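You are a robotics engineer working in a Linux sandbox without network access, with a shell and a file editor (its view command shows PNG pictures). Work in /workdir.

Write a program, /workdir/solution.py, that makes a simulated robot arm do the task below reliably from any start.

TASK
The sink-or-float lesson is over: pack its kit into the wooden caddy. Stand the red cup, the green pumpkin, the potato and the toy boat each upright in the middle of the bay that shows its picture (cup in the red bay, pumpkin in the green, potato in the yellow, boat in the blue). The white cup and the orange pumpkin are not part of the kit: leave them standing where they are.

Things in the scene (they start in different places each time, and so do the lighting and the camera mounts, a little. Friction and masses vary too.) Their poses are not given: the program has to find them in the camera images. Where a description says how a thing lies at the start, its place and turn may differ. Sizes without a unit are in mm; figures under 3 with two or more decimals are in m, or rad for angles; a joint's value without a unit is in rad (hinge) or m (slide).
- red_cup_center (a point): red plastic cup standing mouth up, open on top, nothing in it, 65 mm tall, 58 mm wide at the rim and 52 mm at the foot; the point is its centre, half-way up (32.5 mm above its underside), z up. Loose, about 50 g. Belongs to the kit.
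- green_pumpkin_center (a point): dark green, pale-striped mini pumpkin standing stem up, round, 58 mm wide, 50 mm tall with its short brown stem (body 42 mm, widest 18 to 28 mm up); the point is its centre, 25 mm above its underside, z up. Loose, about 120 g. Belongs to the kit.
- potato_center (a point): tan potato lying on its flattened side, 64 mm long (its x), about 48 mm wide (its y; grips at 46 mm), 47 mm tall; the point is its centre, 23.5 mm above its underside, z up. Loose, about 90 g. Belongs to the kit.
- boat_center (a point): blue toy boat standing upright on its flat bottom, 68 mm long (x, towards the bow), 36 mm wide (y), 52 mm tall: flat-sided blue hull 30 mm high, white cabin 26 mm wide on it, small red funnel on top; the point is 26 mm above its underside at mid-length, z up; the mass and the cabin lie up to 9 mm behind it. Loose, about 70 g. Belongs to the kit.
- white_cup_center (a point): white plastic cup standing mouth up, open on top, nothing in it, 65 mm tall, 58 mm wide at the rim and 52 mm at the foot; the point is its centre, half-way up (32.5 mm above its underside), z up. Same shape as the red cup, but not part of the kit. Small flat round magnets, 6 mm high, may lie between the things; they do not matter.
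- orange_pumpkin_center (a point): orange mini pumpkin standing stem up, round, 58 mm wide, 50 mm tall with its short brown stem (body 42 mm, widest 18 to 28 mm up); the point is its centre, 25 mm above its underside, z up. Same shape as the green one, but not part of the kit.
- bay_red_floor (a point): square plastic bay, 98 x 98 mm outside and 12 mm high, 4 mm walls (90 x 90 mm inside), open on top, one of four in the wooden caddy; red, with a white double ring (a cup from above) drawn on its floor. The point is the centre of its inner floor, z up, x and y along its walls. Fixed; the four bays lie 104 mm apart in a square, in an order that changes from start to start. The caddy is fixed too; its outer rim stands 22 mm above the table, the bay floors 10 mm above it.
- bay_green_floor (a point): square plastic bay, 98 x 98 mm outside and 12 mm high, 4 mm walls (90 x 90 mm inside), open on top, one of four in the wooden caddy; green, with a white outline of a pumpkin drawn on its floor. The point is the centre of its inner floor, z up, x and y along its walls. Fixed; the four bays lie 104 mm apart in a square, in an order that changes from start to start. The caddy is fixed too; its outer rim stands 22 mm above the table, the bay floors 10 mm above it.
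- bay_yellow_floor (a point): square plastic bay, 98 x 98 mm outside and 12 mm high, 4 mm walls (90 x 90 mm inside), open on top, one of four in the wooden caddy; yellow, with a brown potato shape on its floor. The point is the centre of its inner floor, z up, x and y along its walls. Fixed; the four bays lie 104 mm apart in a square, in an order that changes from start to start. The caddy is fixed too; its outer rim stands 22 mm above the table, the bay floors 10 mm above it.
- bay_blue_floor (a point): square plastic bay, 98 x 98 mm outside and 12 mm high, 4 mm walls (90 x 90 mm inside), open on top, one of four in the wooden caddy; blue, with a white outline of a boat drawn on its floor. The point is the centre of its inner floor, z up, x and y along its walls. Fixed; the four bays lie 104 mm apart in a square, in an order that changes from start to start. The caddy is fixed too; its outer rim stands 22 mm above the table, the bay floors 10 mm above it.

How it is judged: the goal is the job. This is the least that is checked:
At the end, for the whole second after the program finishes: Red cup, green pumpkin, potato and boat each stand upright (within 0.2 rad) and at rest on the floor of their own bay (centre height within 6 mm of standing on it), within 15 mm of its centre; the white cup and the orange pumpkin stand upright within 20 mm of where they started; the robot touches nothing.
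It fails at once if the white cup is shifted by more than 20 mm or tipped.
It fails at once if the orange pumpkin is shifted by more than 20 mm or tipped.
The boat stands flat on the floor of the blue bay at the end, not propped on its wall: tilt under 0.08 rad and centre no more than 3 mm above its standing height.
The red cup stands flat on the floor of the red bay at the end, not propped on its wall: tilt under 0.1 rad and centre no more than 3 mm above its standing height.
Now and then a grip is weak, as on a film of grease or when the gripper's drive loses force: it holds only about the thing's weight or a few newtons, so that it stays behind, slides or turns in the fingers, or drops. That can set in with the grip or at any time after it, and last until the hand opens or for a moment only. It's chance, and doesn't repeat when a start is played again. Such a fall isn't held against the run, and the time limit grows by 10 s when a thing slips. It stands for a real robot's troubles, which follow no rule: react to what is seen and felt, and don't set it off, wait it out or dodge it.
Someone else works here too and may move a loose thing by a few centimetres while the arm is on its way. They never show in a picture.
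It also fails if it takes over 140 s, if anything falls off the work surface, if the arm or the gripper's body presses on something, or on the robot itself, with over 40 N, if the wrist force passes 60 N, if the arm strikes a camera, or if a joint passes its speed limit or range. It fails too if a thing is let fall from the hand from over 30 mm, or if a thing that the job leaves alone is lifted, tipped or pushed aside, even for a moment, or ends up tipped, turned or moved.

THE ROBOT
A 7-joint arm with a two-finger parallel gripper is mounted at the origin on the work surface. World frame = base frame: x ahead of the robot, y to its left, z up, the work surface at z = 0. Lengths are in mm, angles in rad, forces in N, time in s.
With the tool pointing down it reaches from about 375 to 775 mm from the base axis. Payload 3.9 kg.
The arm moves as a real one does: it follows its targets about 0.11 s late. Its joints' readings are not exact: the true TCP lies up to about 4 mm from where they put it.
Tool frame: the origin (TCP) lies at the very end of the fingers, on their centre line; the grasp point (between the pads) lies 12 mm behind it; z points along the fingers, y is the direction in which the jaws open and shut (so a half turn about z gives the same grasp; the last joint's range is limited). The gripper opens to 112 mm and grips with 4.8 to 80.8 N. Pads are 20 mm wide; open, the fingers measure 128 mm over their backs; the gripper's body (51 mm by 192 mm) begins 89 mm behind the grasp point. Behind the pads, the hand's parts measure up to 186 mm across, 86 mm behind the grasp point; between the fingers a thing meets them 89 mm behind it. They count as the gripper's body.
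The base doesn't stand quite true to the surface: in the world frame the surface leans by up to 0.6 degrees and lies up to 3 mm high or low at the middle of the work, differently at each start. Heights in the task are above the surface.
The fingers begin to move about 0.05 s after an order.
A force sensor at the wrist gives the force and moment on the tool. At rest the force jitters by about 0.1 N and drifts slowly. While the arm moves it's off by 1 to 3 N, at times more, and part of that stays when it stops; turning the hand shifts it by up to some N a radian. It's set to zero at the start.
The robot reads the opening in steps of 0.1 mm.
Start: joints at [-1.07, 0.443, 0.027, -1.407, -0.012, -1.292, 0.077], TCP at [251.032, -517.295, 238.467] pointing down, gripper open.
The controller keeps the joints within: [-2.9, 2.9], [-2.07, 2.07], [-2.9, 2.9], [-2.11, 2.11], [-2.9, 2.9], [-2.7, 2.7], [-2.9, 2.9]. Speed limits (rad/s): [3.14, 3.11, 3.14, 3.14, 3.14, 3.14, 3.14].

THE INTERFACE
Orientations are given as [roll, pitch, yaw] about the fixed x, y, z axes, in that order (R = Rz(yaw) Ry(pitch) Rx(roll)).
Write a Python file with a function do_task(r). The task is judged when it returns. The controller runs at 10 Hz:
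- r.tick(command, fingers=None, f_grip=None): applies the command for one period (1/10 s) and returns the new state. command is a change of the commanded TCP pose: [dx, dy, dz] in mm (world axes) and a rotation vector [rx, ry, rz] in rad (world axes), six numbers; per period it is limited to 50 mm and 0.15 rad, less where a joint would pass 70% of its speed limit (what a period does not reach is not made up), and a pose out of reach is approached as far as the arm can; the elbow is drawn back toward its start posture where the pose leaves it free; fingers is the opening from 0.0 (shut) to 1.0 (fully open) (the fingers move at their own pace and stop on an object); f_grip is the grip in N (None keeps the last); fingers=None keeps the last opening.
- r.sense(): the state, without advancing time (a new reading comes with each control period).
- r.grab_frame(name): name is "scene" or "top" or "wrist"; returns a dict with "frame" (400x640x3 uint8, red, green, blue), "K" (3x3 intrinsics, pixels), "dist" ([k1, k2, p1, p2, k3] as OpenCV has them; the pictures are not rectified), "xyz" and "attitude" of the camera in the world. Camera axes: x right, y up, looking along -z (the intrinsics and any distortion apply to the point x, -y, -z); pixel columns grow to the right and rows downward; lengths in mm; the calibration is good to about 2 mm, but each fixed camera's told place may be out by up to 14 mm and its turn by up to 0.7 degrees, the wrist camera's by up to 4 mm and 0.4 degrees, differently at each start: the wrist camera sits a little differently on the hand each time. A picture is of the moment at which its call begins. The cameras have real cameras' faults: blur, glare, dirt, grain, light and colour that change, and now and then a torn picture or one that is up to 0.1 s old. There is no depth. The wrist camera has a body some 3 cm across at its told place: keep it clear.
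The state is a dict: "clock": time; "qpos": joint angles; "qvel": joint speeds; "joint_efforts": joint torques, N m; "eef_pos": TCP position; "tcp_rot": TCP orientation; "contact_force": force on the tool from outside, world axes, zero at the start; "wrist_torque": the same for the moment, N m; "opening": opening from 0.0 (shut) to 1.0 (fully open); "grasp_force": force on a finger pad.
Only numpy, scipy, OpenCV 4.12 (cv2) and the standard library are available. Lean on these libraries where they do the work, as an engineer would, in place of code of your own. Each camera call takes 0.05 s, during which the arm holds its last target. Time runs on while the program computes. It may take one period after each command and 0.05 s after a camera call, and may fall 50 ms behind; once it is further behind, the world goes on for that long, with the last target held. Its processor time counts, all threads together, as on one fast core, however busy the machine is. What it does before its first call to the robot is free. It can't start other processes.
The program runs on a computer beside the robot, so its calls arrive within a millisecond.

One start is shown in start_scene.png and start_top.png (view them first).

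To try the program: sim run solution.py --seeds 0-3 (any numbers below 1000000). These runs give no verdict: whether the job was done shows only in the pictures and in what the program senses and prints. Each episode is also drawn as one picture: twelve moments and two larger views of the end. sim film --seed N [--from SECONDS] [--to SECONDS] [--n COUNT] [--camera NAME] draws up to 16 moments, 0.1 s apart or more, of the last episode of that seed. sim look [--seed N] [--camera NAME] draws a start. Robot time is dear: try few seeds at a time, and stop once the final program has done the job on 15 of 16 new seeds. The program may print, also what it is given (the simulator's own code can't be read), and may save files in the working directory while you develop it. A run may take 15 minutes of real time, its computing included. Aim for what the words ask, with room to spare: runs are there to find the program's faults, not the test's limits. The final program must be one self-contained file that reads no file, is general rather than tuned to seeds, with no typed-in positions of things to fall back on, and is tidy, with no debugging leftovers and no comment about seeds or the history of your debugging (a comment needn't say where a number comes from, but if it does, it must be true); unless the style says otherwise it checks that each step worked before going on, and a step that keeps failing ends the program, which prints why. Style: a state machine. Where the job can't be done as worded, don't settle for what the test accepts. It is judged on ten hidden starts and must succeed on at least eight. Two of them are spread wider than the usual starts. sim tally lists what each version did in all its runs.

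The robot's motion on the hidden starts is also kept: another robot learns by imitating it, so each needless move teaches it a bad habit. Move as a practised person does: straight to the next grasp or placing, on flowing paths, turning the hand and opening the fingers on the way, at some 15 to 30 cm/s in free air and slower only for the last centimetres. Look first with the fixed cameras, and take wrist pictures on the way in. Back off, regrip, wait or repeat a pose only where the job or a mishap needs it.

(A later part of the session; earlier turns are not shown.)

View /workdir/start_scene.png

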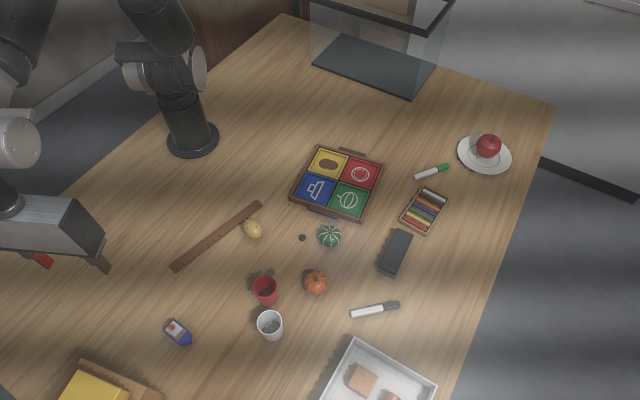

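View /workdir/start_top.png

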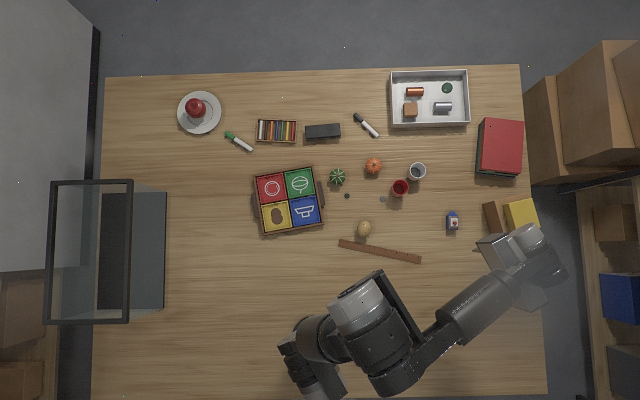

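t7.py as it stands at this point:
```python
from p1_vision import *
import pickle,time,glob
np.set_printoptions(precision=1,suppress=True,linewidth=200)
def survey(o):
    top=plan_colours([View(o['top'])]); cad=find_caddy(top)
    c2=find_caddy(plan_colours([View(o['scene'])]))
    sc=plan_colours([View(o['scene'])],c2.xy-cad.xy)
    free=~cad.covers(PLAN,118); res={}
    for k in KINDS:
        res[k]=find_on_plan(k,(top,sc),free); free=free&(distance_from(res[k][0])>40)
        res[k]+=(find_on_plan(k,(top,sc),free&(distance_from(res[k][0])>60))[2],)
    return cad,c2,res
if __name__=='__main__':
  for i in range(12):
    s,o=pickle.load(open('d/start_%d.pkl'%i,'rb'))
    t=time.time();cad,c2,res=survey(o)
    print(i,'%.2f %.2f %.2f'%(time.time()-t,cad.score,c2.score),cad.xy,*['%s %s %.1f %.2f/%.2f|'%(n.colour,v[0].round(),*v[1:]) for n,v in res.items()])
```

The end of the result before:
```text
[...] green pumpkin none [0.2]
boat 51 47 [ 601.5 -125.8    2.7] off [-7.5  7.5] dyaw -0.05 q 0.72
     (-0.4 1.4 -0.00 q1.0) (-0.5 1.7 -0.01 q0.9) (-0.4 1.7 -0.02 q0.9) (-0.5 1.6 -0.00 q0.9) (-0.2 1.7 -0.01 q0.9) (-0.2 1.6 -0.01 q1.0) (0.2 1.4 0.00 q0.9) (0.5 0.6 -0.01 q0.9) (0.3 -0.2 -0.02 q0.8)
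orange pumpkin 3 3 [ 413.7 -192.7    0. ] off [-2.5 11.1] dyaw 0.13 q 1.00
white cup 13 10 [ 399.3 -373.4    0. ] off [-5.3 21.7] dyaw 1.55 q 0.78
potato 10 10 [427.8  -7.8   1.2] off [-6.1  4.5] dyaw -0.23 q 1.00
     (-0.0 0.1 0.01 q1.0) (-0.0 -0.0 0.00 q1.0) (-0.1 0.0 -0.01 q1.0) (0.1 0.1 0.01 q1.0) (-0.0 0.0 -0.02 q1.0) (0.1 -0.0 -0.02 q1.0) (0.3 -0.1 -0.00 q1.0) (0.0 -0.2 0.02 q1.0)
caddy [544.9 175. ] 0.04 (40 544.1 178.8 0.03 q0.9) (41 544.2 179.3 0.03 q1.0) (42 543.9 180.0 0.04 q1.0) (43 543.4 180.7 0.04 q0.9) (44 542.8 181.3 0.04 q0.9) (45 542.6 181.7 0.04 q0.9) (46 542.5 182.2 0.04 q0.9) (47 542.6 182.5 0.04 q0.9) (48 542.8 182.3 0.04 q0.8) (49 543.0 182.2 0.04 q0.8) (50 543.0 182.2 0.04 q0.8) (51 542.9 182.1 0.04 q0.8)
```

View /workdir/m0.png

```bash
cd /workdir; cat > t9.py <<'E'
from t7 import *
rows=[]
for fn,j in [(34682,16),(34682,19),(33081,39),(33514,36),(33514,39),(33569,39)]:
    o,_,_,log,ext=pickle.load(open('sv/%d.pkl'%fn,'rb'))
    s,c,f=[l for l in log if l[2]][j]
    v=WristView(f,s['eef_pos'],Rotation.from_euler('xyz',s['tcp_rot']).as_matrix(),s['opening']*112)
    cr=lambda x:cv2.resize(x[160:280,220:360],None,fx=2.2,fy=2.2,interpolation=cv2.INTER_CUBIC)
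    g=lambda x:np.repeat(np.clip(cr(x)*255,0,255).astype(np.uint8)[...,None],3,2)
    a,b,l=cv2.split(v.colour)
    rows.append(np.hstack([cr(v.image),g(.5+3*a),g(.5+2*b),g(.5+4*(.4*b-.6*a)),g(v.map('tan'))]))
cv2.imwrite('m.png',np.vstack(rows)[...,::-1])
E
python3 t9.py
```

View /workdir/m.png

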